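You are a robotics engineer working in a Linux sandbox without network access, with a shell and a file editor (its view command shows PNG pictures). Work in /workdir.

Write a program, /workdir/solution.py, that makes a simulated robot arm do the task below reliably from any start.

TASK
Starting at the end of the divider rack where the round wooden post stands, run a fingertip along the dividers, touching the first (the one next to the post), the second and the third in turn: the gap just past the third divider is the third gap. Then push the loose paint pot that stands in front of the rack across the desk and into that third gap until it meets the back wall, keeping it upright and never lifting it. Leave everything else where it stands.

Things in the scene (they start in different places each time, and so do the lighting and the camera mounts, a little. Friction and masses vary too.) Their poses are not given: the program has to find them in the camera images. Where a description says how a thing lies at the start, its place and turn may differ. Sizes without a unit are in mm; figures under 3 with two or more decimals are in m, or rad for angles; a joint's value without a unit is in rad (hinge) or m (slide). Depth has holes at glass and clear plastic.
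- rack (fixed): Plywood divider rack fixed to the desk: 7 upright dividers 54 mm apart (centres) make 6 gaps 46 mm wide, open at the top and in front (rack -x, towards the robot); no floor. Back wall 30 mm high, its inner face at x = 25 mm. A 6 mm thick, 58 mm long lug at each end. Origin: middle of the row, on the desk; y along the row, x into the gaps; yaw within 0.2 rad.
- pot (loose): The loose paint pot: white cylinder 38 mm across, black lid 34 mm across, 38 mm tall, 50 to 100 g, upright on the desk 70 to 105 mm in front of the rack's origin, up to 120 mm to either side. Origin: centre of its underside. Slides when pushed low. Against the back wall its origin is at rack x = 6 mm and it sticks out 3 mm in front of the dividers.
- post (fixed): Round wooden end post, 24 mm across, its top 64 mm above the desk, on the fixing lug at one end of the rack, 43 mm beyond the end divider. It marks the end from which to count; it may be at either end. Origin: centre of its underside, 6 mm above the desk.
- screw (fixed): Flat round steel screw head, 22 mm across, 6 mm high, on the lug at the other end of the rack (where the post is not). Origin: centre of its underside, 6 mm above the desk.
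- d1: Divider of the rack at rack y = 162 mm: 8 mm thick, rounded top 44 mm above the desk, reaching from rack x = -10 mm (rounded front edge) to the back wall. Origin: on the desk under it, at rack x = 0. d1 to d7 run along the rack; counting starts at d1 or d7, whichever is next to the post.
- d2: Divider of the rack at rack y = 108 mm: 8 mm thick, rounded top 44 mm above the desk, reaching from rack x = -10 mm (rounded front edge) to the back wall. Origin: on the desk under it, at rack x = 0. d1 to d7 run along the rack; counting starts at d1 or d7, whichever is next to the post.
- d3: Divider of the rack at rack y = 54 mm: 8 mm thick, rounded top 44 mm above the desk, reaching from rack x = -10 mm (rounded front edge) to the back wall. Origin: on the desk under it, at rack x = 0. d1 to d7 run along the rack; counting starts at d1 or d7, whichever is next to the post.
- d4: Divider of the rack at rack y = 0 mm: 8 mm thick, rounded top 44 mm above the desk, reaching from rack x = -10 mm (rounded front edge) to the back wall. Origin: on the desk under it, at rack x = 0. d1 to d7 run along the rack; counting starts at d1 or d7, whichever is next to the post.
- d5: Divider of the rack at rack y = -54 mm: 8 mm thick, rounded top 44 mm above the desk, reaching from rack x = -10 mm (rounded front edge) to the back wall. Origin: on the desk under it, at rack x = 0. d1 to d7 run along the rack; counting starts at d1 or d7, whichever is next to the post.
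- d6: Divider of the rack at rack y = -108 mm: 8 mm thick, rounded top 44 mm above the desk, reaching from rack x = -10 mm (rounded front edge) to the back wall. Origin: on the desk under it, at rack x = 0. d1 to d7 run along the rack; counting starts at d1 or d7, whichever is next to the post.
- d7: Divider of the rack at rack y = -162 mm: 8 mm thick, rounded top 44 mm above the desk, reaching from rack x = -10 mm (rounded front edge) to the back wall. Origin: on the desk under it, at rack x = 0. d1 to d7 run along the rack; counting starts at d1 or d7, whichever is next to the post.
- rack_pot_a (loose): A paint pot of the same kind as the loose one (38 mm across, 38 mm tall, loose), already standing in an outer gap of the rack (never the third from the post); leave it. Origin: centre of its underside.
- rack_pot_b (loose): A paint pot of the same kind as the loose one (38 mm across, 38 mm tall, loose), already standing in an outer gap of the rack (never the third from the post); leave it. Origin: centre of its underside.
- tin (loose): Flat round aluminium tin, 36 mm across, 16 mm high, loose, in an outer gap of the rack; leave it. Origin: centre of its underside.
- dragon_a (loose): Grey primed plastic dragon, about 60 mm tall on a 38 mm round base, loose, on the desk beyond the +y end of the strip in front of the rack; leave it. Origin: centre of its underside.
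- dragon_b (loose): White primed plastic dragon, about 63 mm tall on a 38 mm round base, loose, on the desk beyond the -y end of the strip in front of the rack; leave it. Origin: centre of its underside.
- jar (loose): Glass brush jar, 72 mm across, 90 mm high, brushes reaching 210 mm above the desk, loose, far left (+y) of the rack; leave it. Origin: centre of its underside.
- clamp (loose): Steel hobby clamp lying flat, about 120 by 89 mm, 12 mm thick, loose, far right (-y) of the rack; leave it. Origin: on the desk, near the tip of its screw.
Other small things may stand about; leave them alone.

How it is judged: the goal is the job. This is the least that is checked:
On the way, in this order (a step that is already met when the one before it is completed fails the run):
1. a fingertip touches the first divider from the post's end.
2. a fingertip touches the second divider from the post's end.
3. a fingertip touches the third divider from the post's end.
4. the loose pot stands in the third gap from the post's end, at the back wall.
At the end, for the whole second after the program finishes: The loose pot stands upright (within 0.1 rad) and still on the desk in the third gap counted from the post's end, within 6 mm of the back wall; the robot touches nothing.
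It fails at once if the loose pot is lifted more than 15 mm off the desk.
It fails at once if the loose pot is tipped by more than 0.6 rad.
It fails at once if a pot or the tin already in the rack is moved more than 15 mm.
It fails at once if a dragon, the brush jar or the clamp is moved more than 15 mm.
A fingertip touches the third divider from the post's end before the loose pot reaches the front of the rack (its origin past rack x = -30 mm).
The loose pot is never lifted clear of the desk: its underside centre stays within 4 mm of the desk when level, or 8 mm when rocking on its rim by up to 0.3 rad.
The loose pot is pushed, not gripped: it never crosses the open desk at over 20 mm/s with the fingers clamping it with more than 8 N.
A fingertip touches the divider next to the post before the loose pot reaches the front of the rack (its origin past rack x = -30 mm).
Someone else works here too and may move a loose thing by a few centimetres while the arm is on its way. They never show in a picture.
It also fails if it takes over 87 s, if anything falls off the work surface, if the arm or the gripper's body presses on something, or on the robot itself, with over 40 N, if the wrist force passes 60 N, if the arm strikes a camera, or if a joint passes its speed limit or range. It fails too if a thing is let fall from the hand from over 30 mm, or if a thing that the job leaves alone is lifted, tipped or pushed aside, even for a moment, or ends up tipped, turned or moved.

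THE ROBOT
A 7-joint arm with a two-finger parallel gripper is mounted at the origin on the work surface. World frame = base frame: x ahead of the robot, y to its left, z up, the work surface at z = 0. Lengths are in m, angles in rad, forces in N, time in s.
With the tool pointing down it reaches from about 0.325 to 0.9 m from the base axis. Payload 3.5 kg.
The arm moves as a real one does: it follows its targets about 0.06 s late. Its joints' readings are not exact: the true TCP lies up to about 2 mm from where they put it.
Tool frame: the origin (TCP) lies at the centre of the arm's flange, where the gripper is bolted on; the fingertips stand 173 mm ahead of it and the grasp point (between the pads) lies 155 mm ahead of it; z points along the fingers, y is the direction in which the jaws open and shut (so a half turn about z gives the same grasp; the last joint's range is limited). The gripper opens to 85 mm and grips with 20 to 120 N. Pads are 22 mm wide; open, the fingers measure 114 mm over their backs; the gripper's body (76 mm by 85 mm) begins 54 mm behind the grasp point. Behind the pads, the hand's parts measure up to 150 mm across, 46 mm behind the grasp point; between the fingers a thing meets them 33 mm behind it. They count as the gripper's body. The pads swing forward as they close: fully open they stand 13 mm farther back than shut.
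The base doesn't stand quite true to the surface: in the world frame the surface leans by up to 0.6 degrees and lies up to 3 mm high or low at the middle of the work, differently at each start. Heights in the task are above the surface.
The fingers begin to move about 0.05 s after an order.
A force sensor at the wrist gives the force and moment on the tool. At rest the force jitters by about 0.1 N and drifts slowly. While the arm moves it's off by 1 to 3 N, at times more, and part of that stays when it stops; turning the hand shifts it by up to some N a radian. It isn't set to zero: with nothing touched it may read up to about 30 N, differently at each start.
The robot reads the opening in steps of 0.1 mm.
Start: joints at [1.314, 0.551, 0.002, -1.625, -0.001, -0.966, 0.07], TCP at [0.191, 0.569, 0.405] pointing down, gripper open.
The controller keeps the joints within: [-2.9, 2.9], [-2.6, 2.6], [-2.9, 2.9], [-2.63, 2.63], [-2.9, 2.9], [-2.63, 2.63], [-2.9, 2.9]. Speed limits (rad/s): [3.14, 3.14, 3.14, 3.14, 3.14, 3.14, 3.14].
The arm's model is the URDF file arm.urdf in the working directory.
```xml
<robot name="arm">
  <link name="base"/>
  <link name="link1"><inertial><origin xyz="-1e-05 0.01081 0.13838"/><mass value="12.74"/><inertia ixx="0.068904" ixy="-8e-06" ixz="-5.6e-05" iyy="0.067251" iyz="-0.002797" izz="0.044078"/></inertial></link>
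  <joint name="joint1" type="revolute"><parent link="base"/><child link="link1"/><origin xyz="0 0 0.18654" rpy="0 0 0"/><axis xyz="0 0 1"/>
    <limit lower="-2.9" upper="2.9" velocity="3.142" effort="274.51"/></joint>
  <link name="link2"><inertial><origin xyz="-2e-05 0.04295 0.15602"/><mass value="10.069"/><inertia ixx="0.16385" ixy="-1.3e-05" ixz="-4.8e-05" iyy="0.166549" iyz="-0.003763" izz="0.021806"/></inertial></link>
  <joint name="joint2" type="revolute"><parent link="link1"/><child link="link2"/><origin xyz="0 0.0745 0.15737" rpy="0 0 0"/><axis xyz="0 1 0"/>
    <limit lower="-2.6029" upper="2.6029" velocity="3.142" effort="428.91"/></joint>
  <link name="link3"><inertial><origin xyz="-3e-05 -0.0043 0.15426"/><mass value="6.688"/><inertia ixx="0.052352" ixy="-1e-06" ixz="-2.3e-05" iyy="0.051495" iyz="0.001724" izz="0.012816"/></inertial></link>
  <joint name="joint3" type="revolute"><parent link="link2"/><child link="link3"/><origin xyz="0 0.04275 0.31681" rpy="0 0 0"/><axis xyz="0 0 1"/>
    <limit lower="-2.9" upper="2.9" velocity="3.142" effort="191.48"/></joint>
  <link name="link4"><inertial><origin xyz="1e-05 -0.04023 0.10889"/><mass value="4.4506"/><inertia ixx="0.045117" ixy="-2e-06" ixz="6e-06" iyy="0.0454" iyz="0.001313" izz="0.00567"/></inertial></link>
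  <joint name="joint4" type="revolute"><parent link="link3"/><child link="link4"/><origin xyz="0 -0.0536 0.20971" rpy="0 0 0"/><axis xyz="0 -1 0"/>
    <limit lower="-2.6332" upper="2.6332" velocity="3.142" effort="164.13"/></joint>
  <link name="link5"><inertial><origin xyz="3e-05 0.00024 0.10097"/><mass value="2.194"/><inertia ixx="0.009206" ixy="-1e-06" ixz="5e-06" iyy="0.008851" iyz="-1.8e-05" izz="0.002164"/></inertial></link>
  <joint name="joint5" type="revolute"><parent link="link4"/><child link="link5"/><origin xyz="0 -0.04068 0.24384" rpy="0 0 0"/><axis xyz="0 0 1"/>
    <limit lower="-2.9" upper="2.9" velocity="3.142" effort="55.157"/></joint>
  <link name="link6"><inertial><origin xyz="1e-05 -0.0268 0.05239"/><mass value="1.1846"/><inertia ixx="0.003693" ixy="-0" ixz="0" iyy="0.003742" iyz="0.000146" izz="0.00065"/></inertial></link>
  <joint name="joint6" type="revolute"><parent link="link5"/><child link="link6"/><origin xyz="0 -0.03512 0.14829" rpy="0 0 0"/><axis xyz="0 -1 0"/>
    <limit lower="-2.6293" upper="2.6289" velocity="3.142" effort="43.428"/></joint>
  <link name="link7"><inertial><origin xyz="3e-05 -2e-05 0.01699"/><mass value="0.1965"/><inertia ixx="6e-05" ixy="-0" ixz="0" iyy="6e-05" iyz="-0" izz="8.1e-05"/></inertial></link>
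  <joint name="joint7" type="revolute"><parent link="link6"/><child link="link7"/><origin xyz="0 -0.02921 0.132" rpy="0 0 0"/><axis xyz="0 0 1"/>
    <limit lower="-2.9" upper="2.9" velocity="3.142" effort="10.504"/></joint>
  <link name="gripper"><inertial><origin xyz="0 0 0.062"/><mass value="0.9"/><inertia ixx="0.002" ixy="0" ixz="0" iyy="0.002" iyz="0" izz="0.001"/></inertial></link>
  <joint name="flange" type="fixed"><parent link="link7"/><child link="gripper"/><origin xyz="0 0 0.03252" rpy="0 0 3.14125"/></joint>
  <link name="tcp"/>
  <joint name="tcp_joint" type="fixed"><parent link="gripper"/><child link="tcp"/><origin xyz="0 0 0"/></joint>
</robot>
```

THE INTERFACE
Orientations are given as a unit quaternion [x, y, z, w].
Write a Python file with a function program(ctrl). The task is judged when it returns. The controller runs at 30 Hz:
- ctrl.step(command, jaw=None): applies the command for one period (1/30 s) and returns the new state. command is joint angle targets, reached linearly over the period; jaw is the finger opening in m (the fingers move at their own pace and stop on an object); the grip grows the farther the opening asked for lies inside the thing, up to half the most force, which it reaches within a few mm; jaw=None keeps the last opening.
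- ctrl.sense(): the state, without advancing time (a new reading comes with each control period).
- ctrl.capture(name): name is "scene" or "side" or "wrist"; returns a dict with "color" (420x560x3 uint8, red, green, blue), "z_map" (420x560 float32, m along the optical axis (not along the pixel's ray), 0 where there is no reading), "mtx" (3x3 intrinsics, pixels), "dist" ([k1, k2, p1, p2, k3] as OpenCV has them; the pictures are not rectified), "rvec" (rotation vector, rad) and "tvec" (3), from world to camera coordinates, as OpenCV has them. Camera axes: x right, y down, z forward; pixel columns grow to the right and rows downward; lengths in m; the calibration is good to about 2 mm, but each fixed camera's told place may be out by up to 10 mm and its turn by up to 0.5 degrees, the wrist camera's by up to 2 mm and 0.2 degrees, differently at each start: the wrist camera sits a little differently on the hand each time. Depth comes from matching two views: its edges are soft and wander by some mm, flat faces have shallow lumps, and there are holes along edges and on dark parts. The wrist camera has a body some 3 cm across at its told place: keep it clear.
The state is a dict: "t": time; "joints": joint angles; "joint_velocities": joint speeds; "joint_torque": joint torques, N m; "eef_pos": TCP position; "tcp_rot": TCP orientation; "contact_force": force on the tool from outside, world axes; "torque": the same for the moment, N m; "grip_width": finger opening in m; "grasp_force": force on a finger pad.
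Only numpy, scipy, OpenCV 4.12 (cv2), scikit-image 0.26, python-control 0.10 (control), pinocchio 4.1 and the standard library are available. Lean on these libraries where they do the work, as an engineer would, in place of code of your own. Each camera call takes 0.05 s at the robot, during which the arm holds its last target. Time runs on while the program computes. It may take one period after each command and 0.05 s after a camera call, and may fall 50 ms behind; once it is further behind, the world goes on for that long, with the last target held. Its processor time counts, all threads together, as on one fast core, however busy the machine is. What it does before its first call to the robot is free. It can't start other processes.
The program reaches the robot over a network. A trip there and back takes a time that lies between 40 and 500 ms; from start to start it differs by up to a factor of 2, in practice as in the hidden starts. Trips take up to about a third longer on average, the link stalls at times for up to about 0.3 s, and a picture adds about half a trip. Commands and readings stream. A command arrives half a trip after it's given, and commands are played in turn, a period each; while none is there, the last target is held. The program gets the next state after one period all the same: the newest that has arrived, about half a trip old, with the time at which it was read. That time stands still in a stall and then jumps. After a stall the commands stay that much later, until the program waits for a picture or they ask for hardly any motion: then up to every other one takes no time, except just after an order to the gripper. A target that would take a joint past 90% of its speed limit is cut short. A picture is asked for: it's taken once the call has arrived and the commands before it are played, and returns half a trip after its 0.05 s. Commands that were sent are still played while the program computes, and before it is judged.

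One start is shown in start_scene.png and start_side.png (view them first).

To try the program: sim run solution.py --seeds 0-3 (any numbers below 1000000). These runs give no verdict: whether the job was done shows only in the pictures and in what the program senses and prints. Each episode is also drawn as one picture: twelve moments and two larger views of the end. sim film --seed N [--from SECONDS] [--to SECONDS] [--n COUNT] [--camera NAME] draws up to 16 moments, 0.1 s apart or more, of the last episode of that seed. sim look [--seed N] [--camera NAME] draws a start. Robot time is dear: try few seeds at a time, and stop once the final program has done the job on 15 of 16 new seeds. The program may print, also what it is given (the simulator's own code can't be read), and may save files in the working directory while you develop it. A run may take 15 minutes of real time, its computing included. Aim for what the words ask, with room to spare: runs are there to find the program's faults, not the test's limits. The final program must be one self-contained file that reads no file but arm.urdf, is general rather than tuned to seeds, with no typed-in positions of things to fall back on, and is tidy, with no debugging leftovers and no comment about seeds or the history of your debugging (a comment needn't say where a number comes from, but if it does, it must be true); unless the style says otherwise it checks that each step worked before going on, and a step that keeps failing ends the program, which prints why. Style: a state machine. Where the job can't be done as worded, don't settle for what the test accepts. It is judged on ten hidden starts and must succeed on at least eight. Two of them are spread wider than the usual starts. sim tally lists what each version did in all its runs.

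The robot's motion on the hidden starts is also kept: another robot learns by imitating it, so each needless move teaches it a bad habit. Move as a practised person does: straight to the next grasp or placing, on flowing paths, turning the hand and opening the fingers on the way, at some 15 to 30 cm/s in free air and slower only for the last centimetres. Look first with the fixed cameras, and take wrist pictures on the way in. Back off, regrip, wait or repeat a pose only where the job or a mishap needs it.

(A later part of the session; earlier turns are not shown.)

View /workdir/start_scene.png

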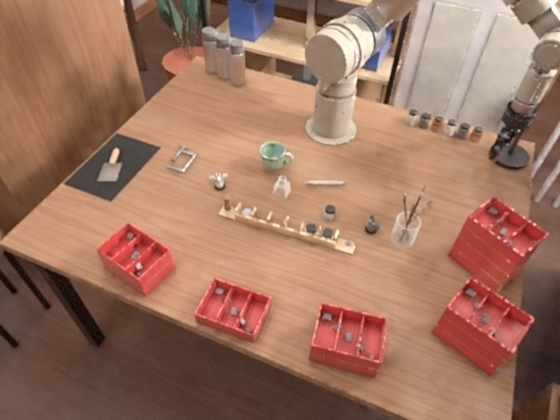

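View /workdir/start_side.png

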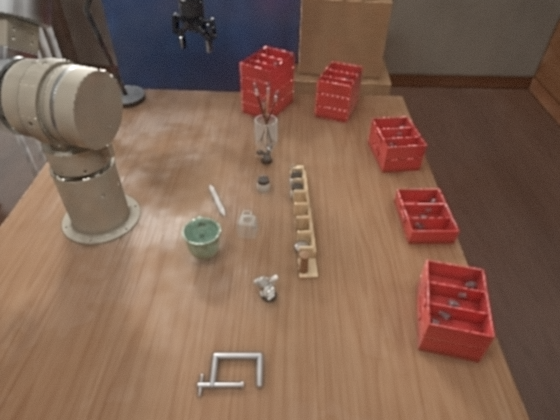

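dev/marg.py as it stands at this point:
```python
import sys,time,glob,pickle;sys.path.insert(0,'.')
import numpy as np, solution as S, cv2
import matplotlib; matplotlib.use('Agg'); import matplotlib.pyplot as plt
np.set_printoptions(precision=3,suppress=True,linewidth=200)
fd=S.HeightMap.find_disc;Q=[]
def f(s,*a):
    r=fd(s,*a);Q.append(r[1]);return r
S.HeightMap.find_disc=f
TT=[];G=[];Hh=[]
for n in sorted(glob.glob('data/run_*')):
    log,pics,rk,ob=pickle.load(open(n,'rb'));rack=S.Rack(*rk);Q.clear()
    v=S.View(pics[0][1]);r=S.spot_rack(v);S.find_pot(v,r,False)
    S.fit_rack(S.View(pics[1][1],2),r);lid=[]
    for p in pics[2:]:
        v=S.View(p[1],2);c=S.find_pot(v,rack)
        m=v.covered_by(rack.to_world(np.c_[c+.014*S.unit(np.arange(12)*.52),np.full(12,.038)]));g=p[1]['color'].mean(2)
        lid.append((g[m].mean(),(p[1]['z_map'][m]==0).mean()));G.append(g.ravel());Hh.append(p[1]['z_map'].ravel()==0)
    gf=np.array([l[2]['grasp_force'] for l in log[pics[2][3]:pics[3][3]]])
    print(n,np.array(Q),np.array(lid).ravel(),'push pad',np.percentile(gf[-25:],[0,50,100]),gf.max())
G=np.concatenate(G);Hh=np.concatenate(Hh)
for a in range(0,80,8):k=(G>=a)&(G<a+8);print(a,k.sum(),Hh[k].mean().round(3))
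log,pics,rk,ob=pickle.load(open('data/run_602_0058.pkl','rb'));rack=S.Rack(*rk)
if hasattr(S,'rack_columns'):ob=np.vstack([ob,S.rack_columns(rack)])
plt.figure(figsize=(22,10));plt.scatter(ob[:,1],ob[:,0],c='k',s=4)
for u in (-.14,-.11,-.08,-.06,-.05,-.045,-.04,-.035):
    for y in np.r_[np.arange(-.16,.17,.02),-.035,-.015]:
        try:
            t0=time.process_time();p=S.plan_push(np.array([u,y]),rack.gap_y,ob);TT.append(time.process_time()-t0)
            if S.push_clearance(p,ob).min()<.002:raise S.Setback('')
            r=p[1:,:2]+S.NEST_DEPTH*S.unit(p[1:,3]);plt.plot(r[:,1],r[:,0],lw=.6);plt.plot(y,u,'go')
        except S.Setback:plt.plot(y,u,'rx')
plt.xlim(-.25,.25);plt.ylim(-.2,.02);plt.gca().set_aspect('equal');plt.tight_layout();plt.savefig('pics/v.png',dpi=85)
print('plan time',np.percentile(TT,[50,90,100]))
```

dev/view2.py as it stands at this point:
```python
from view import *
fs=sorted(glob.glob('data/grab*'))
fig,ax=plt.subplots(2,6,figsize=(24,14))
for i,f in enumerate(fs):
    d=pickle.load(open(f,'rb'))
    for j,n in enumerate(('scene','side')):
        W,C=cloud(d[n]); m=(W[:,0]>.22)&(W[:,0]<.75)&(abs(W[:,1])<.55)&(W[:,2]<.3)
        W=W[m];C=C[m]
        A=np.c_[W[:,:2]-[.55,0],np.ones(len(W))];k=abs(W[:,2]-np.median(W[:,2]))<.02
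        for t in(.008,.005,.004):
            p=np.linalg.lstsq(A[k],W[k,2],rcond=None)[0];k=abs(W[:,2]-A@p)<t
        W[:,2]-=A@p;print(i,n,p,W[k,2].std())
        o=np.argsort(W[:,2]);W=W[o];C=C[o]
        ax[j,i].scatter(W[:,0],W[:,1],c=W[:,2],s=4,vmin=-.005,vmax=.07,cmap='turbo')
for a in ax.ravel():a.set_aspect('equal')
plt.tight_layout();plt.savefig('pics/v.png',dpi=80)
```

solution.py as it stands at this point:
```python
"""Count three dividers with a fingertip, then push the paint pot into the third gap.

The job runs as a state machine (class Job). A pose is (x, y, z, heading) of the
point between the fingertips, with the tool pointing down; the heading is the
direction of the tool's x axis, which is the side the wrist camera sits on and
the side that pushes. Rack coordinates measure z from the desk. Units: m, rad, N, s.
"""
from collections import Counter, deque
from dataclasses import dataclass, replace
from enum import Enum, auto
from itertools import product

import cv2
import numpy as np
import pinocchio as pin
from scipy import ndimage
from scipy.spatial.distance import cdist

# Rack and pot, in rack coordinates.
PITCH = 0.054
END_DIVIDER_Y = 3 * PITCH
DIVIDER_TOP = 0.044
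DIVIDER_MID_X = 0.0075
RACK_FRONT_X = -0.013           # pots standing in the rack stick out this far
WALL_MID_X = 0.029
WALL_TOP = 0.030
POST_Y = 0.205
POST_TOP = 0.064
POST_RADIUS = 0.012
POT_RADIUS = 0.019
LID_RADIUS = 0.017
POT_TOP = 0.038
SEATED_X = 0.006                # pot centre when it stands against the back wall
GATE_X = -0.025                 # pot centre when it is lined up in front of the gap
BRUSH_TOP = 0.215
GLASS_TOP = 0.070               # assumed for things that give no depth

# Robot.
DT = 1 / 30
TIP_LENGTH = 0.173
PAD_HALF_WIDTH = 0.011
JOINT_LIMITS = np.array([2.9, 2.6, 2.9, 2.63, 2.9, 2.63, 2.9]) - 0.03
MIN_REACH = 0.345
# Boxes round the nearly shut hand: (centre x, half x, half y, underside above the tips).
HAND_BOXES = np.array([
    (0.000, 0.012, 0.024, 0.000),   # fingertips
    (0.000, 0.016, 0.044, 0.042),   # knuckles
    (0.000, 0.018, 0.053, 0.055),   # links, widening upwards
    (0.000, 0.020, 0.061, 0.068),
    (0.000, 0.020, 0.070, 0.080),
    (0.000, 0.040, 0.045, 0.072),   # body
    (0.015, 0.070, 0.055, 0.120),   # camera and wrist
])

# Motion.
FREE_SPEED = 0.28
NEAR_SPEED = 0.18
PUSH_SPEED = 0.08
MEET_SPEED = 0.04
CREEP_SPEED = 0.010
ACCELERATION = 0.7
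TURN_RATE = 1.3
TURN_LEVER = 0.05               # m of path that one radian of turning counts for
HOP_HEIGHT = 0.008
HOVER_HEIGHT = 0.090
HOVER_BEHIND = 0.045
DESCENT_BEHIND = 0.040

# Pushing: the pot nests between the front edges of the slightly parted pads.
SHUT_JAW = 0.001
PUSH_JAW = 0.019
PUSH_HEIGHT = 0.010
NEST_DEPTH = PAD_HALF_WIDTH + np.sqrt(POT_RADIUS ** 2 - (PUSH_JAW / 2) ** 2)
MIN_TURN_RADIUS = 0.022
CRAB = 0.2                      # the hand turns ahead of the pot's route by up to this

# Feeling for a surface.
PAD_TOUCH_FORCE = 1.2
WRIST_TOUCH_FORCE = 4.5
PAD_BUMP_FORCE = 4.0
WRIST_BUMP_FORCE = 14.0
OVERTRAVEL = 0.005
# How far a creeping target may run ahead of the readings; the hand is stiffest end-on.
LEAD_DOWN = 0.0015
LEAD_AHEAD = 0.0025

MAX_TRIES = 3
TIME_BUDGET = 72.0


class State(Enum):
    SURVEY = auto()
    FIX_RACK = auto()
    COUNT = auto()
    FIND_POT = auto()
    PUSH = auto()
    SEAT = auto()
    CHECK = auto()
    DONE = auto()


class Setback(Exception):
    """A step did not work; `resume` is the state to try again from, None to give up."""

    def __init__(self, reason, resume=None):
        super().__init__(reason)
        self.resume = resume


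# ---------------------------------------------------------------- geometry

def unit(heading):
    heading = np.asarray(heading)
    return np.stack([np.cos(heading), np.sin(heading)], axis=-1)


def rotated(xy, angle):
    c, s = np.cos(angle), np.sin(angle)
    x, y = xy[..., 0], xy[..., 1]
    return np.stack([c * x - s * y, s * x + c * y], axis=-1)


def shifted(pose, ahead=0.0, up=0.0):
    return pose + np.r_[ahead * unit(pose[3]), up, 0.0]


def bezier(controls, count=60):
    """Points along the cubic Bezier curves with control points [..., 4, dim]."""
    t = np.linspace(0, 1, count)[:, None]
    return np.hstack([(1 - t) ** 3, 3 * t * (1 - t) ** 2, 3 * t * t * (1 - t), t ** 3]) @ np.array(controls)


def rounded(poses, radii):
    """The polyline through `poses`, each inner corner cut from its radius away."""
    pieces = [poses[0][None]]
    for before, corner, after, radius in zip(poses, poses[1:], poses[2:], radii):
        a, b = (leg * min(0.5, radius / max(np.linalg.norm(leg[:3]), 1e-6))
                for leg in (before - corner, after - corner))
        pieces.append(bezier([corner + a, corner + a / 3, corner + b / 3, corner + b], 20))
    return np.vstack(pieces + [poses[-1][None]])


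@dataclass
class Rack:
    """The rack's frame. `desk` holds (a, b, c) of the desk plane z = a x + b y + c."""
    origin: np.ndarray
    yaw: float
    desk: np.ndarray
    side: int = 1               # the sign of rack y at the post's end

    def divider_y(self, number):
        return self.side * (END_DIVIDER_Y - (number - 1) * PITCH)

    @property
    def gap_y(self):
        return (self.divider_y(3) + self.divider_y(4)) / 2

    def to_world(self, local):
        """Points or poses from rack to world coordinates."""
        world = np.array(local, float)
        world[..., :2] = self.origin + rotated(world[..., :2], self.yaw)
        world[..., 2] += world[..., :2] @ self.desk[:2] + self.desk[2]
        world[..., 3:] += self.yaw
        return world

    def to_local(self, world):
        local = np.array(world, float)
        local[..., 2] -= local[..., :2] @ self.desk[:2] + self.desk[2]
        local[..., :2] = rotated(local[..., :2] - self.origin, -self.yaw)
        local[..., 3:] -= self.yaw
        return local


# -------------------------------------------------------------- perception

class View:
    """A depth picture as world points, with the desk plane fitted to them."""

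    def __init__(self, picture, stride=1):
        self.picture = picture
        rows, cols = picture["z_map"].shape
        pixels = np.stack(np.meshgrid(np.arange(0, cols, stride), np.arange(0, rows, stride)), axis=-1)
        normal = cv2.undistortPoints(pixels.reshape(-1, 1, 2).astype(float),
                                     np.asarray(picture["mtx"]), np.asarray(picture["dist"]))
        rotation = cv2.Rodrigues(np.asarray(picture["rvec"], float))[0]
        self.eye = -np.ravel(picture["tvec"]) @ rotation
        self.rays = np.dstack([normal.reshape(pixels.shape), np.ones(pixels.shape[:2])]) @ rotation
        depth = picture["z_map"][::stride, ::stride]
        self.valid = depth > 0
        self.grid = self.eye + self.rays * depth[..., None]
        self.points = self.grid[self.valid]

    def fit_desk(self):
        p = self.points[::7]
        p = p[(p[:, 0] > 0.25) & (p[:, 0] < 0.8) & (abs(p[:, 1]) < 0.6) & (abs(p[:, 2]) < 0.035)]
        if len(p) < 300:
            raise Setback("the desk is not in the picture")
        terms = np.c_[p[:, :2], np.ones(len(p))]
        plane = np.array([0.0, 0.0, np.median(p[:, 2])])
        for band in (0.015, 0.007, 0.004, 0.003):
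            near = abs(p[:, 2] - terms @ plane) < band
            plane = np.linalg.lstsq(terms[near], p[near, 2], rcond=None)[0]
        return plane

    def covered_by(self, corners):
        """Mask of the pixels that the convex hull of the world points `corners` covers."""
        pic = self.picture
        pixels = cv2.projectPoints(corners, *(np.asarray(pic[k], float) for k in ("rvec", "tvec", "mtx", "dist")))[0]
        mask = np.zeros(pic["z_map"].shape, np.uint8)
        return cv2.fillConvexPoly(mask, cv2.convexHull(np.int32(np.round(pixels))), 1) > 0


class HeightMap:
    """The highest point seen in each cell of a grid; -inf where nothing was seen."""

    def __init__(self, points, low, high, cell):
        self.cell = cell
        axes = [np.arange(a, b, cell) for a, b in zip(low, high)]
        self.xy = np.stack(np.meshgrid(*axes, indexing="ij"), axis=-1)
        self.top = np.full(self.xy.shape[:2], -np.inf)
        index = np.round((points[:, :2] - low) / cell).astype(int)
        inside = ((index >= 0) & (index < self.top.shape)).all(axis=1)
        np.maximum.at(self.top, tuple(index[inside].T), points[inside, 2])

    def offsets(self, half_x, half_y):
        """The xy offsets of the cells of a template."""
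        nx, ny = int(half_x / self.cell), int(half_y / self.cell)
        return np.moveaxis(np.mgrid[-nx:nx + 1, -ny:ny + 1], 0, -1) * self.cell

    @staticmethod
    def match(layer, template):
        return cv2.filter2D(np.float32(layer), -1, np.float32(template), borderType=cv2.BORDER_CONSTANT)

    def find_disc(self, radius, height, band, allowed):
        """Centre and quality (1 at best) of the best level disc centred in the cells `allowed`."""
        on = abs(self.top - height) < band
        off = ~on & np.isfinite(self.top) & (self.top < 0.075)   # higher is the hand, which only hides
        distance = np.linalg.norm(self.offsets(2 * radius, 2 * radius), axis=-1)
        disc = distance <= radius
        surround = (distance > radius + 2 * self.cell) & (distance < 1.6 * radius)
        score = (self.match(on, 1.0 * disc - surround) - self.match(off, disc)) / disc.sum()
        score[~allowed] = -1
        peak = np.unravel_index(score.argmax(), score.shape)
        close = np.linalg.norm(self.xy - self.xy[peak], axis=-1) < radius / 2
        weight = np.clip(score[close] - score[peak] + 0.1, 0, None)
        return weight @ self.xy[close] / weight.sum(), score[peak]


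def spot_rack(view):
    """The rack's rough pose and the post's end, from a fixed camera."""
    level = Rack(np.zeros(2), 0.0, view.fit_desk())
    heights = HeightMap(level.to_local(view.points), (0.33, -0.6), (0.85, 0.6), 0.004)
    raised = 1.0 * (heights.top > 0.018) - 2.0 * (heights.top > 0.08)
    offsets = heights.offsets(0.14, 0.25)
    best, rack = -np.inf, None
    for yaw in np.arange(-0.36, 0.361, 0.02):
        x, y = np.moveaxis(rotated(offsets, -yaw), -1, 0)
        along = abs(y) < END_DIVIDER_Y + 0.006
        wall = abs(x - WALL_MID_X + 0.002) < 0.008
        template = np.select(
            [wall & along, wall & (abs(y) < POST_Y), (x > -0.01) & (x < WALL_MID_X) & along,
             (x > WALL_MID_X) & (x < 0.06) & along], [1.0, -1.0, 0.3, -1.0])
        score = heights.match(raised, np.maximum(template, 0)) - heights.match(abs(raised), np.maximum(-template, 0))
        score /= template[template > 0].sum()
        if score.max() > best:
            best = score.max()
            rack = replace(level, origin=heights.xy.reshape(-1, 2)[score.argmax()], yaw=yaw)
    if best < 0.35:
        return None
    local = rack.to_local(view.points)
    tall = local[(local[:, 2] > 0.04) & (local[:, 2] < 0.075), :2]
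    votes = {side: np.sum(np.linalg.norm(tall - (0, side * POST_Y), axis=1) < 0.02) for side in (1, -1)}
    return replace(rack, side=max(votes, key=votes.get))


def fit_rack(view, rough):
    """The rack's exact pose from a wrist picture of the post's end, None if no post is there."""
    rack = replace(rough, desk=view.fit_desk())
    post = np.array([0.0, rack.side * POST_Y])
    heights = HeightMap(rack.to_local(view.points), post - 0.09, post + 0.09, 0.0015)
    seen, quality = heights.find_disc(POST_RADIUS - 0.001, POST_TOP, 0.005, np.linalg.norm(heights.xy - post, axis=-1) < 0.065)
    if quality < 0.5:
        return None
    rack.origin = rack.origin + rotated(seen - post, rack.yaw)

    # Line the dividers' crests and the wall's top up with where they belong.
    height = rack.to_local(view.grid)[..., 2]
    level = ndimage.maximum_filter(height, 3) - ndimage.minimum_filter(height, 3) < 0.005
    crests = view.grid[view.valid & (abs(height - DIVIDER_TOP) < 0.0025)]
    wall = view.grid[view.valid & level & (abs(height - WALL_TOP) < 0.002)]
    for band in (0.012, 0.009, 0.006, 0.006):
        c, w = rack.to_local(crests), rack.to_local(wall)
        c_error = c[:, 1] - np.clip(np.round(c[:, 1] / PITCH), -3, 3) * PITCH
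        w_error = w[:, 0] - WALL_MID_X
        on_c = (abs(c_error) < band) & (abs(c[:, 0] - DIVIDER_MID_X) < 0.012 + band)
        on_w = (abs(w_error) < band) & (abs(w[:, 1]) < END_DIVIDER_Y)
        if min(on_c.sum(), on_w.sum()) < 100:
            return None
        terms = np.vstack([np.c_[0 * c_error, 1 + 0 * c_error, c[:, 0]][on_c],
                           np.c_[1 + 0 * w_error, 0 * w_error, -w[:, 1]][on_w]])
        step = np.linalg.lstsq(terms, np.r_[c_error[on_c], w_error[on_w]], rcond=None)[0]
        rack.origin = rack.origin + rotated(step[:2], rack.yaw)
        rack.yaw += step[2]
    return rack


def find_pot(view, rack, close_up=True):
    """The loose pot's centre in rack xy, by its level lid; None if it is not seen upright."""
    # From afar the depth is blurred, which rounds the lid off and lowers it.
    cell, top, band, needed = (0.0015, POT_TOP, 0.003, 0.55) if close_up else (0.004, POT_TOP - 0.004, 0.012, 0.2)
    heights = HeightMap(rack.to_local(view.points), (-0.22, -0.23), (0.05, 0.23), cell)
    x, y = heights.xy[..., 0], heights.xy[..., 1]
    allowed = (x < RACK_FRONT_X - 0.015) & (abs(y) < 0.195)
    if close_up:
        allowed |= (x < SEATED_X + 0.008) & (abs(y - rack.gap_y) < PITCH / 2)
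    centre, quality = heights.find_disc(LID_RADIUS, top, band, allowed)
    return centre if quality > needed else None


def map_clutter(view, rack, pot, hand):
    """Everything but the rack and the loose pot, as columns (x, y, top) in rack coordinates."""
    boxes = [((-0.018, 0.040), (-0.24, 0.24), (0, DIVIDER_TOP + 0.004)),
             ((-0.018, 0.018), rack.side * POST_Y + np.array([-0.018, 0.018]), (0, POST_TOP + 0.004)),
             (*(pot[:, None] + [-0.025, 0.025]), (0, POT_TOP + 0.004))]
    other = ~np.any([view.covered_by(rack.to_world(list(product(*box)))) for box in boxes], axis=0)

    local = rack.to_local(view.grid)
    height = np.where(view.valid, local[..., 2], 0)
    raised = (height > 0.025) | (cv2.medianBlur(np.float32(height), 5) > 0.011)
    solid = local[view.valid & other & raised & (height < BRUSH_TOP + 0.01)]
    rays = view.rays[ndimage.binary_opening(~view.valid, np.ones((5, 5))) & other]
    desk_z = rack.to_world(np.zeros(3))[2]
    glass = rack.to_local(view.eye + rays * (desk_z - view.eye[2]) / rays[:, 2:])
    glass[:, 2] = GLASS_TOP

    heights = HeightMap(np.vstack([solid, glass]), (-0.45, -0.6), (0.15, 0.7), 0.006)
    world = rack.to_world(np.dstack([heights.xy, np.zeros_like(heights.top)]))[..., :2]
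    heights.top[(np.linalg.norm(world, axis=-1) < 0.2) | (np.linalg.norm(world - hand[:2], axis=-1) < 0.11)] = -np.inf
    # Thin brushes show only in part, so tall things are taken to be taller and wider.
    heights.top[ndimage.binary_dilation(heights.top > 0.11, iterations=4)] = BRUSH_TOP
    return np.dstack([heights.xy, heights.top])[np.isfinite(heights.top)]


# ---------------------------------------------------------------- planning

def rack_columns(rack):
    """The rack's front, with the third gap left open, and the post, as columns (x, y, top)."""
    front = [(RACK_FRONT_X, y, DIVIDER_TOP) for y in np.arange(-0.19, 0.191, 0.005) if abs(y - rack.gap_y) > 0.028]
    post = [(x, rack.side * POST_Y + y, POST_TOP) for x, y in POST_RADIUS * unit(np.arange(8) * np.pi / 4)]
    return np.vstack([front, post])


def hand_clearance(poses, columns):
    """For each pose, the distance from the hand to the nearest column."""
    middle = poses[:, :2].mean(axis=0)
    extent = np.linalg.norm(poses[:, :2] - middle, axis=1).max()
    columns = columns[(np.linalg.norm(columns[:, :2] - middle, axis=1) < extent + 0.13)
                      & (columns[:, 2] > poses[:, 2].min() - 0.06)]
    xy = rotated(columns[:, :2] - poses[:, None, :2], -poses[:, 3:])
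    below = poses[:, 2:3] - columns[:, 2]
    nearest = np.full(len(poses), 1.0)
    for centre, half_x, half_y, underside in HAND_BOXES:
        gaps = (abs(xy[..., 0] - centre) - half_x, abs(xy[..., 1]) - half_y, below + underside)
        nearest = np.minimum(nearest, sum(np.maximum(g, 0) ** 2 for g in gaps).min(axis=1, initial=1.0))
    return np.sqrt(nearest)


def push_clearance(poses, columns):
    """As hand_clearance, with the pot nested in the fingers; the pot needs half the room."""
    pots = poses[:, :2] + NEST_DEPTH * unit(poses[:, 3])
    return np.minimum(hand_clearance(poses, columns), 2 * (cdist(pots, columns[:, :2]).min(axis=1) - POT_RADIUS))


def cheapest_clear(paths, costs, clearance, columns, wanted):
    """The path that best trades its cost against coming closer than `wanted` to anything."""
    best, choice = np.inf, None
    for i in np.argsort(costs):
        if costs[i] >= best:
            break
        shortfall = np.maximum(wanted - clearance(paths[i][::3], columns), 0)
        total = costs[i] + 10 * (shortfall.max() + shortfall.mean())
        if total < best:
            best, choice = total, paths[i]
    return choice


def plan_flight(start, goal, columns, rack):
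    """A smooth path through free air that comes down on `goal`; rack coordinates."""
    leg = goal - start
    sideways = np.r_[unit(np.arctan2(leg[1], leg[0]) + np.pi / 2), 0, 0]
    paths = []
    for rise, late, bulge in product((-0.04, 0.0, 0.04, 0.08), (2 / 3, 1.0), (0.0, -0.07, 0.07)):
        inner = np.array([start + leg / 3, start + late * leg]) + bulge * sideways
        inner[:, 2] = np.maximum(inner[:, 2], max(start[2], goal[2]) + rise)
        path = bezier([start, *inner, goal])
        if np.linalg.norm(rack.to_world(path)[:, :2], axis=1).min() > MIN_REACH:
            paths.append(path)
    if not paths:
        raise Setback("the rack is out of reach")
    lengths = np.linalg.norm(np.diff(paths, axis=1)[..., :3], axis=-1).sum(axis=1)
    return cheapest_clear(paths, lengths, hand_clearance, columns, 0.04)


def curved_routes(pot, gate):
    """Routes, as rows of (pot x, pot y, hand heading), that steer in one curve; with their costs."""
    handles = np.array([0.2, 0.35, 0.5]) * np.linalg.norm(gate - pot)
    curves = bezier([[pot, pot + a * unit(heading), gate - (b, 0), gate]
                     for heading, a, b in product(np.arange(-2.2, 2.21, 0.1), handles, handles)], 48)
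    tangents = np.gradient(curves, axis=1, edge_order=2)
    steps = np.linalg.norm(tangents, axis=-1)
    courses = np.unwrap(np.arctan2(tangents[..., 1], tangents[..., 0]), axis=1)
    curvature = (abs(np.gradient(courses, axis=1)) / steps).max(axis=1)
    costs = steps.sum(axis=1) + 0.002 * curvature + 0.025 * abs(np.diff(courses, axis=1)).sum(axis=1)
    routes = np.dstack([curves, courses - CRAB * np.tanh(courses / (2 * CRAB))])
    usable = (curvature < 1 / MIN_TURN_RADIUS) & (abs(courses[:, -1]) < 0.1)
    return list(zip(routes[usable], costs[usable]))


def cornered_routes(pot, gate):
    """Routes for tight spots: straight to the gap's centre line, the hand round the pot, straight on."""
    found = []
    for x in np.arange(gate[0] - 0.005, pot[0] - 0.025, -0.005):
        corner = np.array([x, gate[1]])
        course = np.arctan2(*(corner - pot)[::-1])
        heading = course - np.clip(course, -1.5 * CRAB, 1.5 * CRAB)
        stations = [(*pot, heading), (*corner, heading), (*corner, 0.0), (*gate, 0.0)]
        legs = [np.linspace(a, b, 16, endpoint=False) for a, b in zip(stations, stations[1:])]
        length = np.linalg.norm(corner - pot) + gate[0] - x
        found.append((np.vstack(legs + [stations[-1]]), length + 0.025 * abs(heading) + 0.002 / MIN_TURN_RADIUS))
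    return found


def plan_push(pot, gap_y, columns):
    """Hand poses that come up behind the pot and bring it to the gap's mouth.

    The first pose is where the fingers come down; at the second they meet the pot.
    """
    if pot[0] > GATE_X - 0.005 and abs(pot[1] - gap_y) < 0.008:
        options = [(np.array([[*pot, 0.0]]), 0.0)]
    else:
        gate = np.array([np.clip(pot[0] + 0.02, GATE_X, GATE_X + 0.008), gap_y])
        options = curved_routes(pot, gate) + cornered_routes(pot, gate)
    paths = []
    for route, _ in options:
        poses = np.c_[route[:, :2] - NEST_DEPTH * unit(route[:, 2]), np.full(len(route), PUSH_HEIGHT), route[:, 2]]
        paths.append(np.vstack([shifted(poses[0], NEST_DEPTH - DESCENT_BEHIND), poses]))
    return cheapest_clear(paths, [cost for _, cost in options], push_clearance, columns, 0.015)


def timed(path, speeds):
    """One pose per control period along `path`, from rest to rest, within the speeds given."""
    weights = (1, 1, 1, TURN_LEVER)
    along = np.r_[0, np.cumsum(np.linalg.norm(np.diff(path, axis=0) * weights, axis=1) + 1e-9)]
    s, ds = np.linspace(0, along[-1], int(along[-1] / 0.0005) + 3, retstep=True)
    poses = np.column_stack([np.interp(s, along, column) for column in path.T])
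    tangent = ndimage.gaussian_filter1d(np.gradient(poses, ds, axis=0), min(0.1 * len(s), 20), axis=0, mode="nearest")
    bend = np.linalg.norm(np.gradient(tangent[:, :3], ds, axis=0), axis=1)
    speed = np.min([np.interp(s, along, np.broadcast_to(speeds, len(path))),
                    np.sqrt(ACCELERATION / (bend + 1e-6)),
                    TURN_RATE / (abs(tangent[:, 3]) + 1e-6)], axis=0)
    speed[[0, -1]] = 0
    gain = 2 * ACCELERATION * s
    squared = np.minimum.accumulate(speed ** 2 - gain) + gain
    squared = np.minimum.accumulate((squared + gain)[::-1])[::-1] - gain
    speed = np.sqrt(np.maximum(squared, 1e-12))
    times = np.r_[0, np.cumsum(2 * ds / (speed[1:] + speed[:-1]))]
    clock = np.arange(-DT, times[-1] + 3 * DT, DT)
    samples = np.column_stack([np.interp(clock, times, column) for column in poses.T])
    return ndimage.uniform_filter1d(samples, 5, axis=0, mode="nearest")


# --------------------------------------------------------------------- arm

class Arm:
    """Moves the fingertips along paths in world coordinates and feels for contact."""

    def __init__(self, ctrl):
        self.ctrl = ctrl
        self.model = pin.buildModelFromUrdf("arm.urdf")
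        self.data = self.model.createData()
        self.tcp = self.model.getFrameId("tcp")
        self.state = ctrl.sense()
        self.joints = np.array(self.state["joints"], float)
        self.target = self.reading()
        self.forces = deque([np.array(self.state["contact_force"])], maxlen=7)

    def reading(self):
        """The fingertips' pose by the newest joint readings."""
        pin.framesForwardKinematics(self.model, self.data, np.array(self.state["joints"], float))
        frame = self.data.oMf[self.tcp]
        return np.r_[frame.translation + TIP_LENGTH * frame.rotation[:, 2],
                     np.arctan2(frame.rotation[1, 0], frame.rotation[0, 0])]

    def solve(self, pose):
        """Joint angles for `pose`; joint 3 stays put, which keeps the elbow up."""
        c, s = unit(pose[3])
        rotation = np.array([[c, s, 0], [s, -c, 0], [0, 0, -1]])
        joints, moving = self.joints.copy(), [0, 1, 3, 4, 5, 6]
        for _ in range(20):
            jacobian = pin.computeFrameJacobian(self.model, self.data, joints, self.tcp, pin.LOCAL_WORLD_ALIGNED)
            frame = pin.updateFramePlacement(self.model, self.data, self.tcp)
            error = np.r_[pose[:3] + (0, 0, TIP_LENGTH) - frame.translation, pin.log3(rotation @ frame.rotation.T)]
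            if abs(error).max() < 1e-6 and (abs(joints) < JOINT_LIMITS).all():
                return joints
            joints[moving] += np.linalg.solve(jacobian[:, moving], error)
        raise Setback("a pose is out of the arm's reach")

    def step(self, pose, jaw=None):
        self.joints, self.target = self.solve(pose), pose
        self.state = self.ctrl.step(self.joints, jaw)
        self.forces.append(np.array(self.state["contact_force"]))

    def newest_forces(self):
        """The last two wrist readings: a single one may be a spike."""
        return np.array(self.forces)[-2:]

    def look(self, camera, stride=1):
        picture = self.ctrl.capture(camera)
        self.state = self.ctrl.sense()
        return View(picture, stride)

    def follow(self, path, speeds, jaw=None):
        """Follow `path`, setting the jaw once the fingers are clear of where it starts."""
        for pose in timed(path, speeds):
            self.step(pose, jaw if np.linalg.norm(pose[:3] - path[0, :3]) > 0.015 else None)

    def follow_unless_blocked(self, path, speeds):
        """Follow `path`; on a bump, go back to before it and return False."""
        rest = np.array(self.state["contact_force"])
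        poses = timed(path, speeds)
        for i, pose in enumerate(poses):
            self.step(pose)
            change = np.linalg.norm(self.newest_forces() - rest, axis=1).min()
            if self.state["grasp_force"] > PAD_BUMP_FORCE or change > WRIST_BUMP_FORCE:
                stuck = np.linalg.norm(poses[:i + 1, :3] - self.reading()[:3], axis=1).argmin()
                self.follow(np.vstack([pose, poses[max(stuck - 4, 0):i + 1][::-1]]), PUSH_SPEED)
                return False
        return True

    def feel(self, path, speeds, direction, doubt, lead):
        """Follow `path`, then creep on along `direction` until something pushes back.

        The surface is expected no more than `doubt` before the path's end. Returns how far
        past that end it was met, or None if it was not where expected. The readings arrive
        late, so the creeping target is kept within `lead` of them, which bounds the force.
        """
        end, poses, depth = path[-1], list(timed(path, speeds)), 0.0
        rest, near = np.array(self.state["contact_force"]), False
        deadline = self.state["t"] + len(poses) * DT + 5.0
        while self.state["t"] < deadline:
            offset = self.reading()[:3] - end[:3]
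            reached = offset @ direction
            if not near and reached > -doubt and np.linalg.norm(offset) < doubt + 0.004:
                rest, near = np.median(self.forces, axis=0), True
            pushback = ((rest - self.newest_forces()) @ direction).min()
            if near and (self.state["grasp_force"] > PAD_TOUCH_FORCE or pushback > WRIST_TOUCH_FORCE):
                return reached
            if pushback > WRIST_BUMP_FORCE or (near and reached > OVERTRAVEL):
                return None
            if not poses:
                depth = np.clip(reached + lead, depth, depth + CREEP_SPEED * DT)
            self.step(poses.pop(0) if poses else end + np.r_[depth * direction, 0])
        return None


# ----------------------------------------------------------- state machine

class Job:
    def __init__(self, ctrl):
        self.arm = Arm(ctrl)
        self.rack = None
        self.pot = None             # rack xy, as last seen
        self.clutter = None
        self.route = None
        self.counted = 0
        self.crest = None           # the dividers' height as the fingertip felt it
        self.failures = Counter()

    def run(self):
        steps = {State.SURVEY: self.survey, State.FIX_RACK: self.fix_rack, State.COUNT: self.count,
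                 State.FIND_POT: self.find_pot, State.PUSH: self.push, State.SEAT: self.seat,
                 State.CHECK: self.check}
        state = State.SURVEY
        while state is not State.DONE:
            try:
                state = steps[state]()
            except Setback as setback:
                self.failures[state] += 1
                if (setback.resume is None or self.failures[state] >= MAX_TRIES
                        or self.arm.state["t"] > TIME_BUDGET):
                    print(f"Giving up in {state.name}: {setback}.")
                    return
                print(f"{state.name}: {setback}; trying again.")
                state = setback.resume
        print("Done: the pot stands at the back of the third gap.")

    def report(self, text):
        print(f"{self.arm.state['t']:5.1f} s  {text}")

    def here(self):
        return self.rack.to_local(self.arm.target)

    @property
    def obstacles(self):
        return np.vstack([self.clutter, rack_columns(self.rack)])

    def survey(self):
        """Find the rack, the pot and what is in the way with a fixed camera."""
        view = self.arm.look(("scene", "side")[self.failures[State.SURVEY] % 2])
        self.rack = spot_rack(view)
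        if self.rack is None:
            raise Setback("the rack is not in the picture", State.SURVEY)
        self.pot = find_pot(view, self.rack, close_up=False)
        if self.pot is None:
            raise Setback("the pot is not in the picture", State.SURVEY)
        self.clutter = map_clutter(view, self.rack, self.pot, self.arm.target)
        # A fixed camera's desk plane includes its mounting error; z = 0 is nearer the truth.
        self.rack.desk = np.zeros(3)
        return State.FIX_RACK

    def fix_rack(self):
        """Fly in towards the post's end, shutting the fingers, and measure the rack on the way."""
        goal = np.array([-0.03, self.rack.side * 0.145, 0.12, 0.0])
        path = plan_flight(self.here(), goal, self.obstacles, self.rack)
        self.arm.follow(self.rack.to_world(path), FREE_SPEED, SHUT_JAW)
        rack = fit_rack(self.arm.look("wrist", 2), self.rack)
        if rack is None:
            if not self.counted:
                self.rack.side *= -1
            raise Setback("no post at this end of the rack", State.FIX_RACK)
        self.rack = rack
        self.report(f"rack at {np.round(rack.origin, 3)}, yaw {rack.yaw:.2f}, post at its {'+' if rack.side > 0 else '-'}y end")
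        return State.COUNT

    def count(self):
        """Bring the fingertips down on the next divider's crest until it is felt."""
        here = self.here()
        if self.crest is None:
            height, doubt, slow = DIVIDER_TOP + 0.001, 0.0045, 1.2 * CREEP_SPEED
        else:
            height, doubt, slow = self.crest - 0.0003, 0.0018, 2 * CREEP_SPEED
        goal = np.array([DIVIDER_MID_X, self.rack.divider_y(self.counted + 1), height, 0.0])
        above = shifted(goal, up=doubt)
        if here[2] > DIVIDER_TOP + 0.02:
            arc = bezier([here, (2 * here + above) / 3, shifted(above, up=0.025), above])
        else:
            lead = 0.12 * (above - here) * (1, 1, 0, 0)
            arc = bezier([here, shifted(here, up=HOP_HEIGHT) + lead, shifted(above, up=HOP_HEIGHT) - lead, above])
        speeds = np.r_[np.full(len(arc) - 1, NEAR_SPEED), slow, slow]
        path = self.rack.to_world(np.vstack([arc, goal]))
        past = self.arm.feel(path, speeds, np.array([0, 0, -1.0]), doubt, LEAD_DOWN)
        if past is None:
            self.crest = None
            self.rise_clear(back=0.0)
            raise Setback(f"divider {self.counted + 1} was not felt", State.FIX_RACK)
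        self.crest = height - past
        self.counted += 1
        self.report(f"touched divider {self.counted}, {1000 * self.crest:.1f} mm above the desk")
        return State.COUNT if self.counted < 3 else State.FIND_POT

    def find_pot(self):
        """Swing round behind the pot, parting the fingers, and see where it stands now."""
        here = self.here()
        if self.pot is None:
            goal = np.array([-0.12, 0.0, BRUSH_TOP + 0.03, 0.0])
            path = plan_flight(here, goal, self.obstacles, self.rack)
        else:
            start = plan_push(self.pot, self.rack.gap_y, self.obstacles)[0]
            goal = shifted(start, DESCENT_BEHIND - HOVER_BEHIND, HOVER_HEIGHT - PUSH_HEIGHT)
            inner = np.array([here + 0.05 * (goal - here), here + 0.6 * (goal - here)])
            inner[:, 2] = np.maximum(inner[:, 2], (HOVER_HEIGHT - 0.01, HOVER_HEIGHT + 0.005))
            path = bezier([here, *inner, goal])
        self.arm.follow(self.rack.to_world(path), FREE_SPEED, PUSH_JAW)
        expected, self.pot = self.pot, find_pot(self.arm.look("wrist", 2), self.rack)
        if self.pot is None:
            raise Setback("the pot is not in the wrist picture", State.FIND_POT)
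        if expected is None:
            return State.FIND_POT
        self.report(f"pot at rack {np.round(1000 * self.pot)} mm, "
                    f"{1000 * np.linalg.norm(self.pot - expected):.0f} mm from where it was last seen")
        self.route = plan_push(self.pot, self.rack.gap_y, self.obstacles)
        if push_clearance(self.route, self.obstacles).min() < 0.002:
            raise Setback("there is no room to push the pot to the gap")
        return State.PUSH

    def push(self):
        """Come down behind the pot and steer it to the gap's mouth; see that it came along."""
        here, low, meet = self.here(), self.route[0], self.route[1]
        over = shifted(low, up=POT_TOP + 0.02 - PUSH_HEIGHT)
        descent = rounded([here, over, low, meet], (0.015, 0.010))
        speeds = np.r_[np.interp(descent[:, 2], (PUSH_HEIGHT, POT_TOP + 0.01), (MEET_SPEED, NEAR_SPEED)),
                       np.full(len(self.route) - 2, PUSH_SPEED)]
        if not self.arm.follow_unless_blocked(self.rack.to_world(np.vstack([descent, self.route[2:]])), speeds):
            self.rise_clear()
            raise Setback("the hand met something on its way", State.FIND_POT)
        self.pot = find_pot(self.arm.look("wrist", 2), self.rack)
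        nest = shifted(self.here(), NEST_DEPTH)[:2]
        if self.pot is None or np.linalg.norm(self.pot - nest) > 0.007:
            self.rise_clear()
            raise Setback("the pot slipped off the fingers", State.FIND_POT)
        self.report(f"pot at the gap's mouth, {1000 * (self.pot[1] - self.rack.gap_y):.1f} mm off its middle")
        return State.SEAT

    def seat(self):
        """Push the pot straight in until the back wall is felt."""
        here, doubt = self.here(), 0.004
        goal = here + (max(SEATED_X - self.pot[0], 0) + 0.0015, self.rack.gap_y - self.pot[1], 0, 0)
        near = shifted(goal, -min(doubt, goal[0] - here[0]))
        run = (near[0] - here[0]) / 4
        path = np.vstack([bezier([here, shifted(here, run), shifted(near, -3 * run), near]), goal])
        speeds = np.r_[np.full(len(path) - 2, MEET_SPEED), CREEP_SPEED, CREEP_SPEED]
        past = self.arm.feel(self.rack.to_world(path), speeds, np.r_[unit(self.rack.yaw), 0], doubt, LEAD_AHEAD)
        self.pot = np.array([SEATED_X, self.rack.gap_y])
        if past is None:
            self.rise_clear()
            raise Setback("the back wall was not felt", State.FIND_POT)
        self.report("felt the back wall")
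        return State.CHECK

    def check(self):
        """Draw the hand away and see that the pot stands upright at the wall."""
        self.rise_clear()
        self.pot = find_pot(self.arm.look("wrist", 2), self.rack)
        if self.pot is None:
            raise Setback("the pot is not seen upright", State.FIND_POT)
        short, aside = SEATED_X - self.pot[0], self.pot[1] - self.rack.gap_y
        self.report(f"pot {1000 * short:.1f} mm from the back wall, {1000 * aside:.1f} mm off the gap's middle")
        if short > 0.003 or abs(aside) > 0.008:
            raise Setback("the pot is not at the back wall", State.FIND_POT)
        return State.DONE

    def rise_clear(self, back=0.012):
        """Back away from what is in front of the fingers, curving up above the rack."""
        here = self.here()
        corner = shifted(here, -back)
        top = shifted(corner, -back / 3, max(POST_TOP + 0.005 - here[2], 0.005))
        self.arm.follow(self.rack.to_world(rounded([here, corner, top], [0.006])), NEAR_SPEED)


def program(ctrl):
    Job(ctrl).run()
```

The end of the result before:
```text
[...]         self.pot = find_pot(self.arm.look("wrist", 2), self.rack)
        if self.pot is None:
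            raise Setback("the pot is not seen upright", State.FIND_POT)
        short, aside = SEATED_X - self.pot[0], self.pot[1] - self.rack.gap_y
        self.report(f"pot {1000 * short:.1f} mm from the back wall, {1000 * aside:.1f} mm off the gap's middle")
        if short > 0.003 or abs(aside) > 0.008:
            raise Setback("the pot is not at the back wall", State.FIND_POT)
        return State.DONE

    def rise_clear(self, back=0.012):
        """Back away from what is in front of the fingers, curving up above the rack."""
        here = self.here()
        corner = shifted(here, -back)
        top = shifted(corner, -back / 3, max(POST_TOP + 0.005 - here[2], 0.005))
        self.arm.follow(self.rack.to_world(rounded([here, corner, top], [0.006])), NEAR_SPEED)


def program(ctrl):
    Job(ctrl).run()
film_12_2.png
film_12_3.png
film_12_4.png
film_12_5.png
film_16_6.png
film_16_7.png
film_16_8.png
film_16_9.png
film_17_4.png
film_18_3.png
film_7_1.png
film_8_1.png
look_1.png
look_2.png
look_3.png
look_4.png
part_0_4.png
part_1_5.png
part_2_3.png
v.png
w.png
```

```bash
cd /workdir; python - <<'E'
s=open('solution.py').read()
def rep(a,b,n=1):
    global s
    assert s.count(a)==n,(a,s.count(a))
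    s=s.replace(a,b)
rep("def find_pot(view","def locate_pot(view")
rep("= find_pot(","= locate_pot(",3)
rep(", find_pot(self.arm",", locate_pot(self.arm")
rep("np.arange(-0.36, 0.361, 0.02)","np.arange(-0.4, 0.41, 0.02)")
rep('''        path = bezier([start, *inner, goal])
        if np.linalg.norm(rack.to_world(path)[:, :2], axis=1).min() > MIN_REACH:
            paths.append(path)
    if not paths:
        raise Setback("the rack is out of reach")
    lengths = np.linalg.norm(np.diff(paths, axis=1)[..., :3], axis=-1).sum(axis=1)
    return cheapest_clear(paths, lengths, hand_clearance, columns, 0.04)
''','''        paths.append(bezier([start, *inner, goal]))
    lengths = np.linalg.norm(np.diff(paths, axis=1)[..., :3], axis=-1).sum(axis=1)
    cramped = np.maximum(MIN_REACH - np.linalg.norm(rack.to_world(paths)[..., :2], axis=-1).min(axis=1), 0)
    return cheapest_clear(paths, lengths + 5 * cramped, hand_clearance, columns, 0.04)
''')
rep('''    seen, quality = heights.find_disc(POST_RADIUS - 0.001, POST_TOP, 0.005, np.linalg.norm(heights.xy - post, axis=-1) < 0.065)
''','''    nearby = np.linalg.norm(heights.xy - post, axis=-1) < 0.065
    seen, quality = heights.find_disc(POST_RADIUS - 0.001, POST_TOP, 0.005, nearby)
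''')
rep('''        terms = np.vstack([np.c_[0 * c_error, 1 + 0 * c_error, c[:, 0]][on_c],
                           np.c_[1 + 0 * w_error, 0 * w_error, -w[:, 1]][on_w]])
''','''        terms = np.vstack([(0, 1, 0) + np.outer(c[on_c, 0], (0, 0, 1)),     # unknowns: x, y, yaw
                           (1, 0, 0) - np.outer(w[on_w, 1], (0, 0, 1))])
''')
rep('''        self.report(f"rack at {np.round(rack.origin, 3)}, yaw {rack.yaw:.2f}, post at its {'+' if rack.side > 0 else '-'}y end")
''','''        end = "left" if rack.side > 0 else "right"
        self.report(f"rack at {np.round(rack.origin, 3)}, yaw {rack.yaw:.2f}, post at its {end} end")
''')
rep('''    heights.top[(np.linalg.norm(world, axis=-1) < 0.2) | (np.linalg.norm(world - hand[:2], axis=-1) < 0.11)] = -np.inf
''','''    robot = (np.linalg.norm(world, axis=-1) < 0.2) | (np.linalg.norm(world - hand[:2], axis=-1) < 0.11)
    heights.top[robot] = -np.inf
''')
rep('''    raised = 1.0 * (heights.top > 0.018) - 2.0''','''    # The template wants a raised back wall with bare desk behind it and beyond its ends.
    # Cells too tall to be part of the rack count against it wherever they fall.
    raised = 1.0 * (heights.top > 0.018) - 2.0''')
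rep("lead = 0.12 * (above - here) * (1, 1, 0, 0)","lean = 0.12 * (above - here) * (1, 1, 0, 0)")
rep("up=HOP_HEIGHT) + lead, shifted(above, up=HOP_HEIGHT) - lead,","up=HOP_HEIGHT) + lean, shifted(above, up=HOP_HEIGHT) - lean,")
rep('''"""Joint angles for `pose`; joint 3 stays put, which keeps the elbow up."""''','''"""Joint angles for `pose`; holding joint 3 still takes up the arm's redundancy."""''')
rep('''        if self.pot is None:
            goal = np.array([-0.12''','''        if self.pot is None:        # lost: look over the whole strip from higher up
            goal = np.array([-0.12''')
open('solution.py','w').write(s)
E
sed -i 's/S.find_pot/S.locate_pot/g' dev/*.py
awk 'length>120{print FILENAME": "FNR}' solution.py; python -m pyflakes solution.py 2>/dev/null
cat > dev/mock.py <<'E'
import sys,pickle,glob;sys.path.insert(0,'.')
import numpy as np, solution as S
log,pics,rk,ob=pickle.load(open('data/run_506_0028.pkl','rb'))
class Mock:
    def __init__(s):s.q=np.array(pics[0][2]['joints']);s.t=0;s.hist=[s.q]*8;s.bump=1e9;s.dq=0
    def sense(s):return dict(t=s.t,joints=s.hist[-8],contact_force=np.zeros(3),grasp_force=6.*(s.t>s.bump))
    def step(s,q,jaw=None):s.dq=max(s.dq,abs(q-s.hist[-1]).max()*30);s.hist.append(q);s.t+=1/30;return s.sense()
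    def capture(s,n):return pics[0][1] if n=='scene' else pics[s.k][1]
m=Mock();m.k=1;j=S.Job(m);j.run();print('max joint speed',m.dq)      # nothing is ever felt
m.k=2;j.find_pot();m.bump=m.t+1.6
try:j.push()
except S.Setback as e:print(e,j.here().round(3),m.dq)
for n in sorted(glob.glob('data/run_*')):
    log,pics,rk,ob=pickle.load(open(n,'rb'));v=S.View(pics[0][1]);r=S.spot_rack(v);f=S.fit_rack(S.View(pics[1][1],2),r)
    print(n,None if f is None else (f.origin-rk[0]).round(5))
for n in sorted(glob.glob('data/grab*')):
    d=pickle.load(open(n,'rb'));print([S.locate_pot(v,S.spot_rack(v),False) for v in(S.View(d['scene']),S.View(d['side']))])
E
python dev/mock.py
```

```text
  3.3 s  rack at [0.507 0.029], yaw -0.10, post at its right end
COUNT: divider 1 was not felt; trying again.
  7.0 s  rack at [0.507 0.029], yaw -0.10, post at its right end
COUNT: divider 1 was not felt; trying again.
 10.7 s  rack at [0.507 0.029], yaw -0.10, post at its right end
Giving up in COUNT: divider 1 was not felt.
max joint speed 0.700160622659371
 15.1 s  pot at rack [-89.   1.] mm, 5 mm from where it was last seen
the hand met something on its way [-0.12   0.016  0.069 -0.516] 1.3284908913884652
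data/run_506_0028.pkl [0. 0.]
data/run_532_0136.pkl [0. 0.]
data/run_558_-041.pkl None
data/run_560_0023.pkl [0. 0.]
data/run_569_-101.pkl [ 0. -0.]
data/run_584_0070.pkl [0. 0.]
data/run_593_0150.pkl [-0.  0.]
data/run_594_-140.pkl [0. 0.]
data/run_602_0058.pkl [0. 0.]
[array([-0.08632258,  0.058     ]), array([-0.08394074,  0.05885926])]
[array([-0.08118182, -0.01729545]), array([-0.08438938, -0.02345133])]
[array([-0.08091852, -0.04534815]), array([-0.07911724, -0.04795862])]
[array([-0.10485106,  0.05451064]), array([-0.1       ,  0.05223009])]
[array([-0.07580444,  0.12310222]), array([-0.07735065,  0.11961039])]
[array([-0.07334783,  0.09178261]), array([-0.07096104,  0.09041558])]
```

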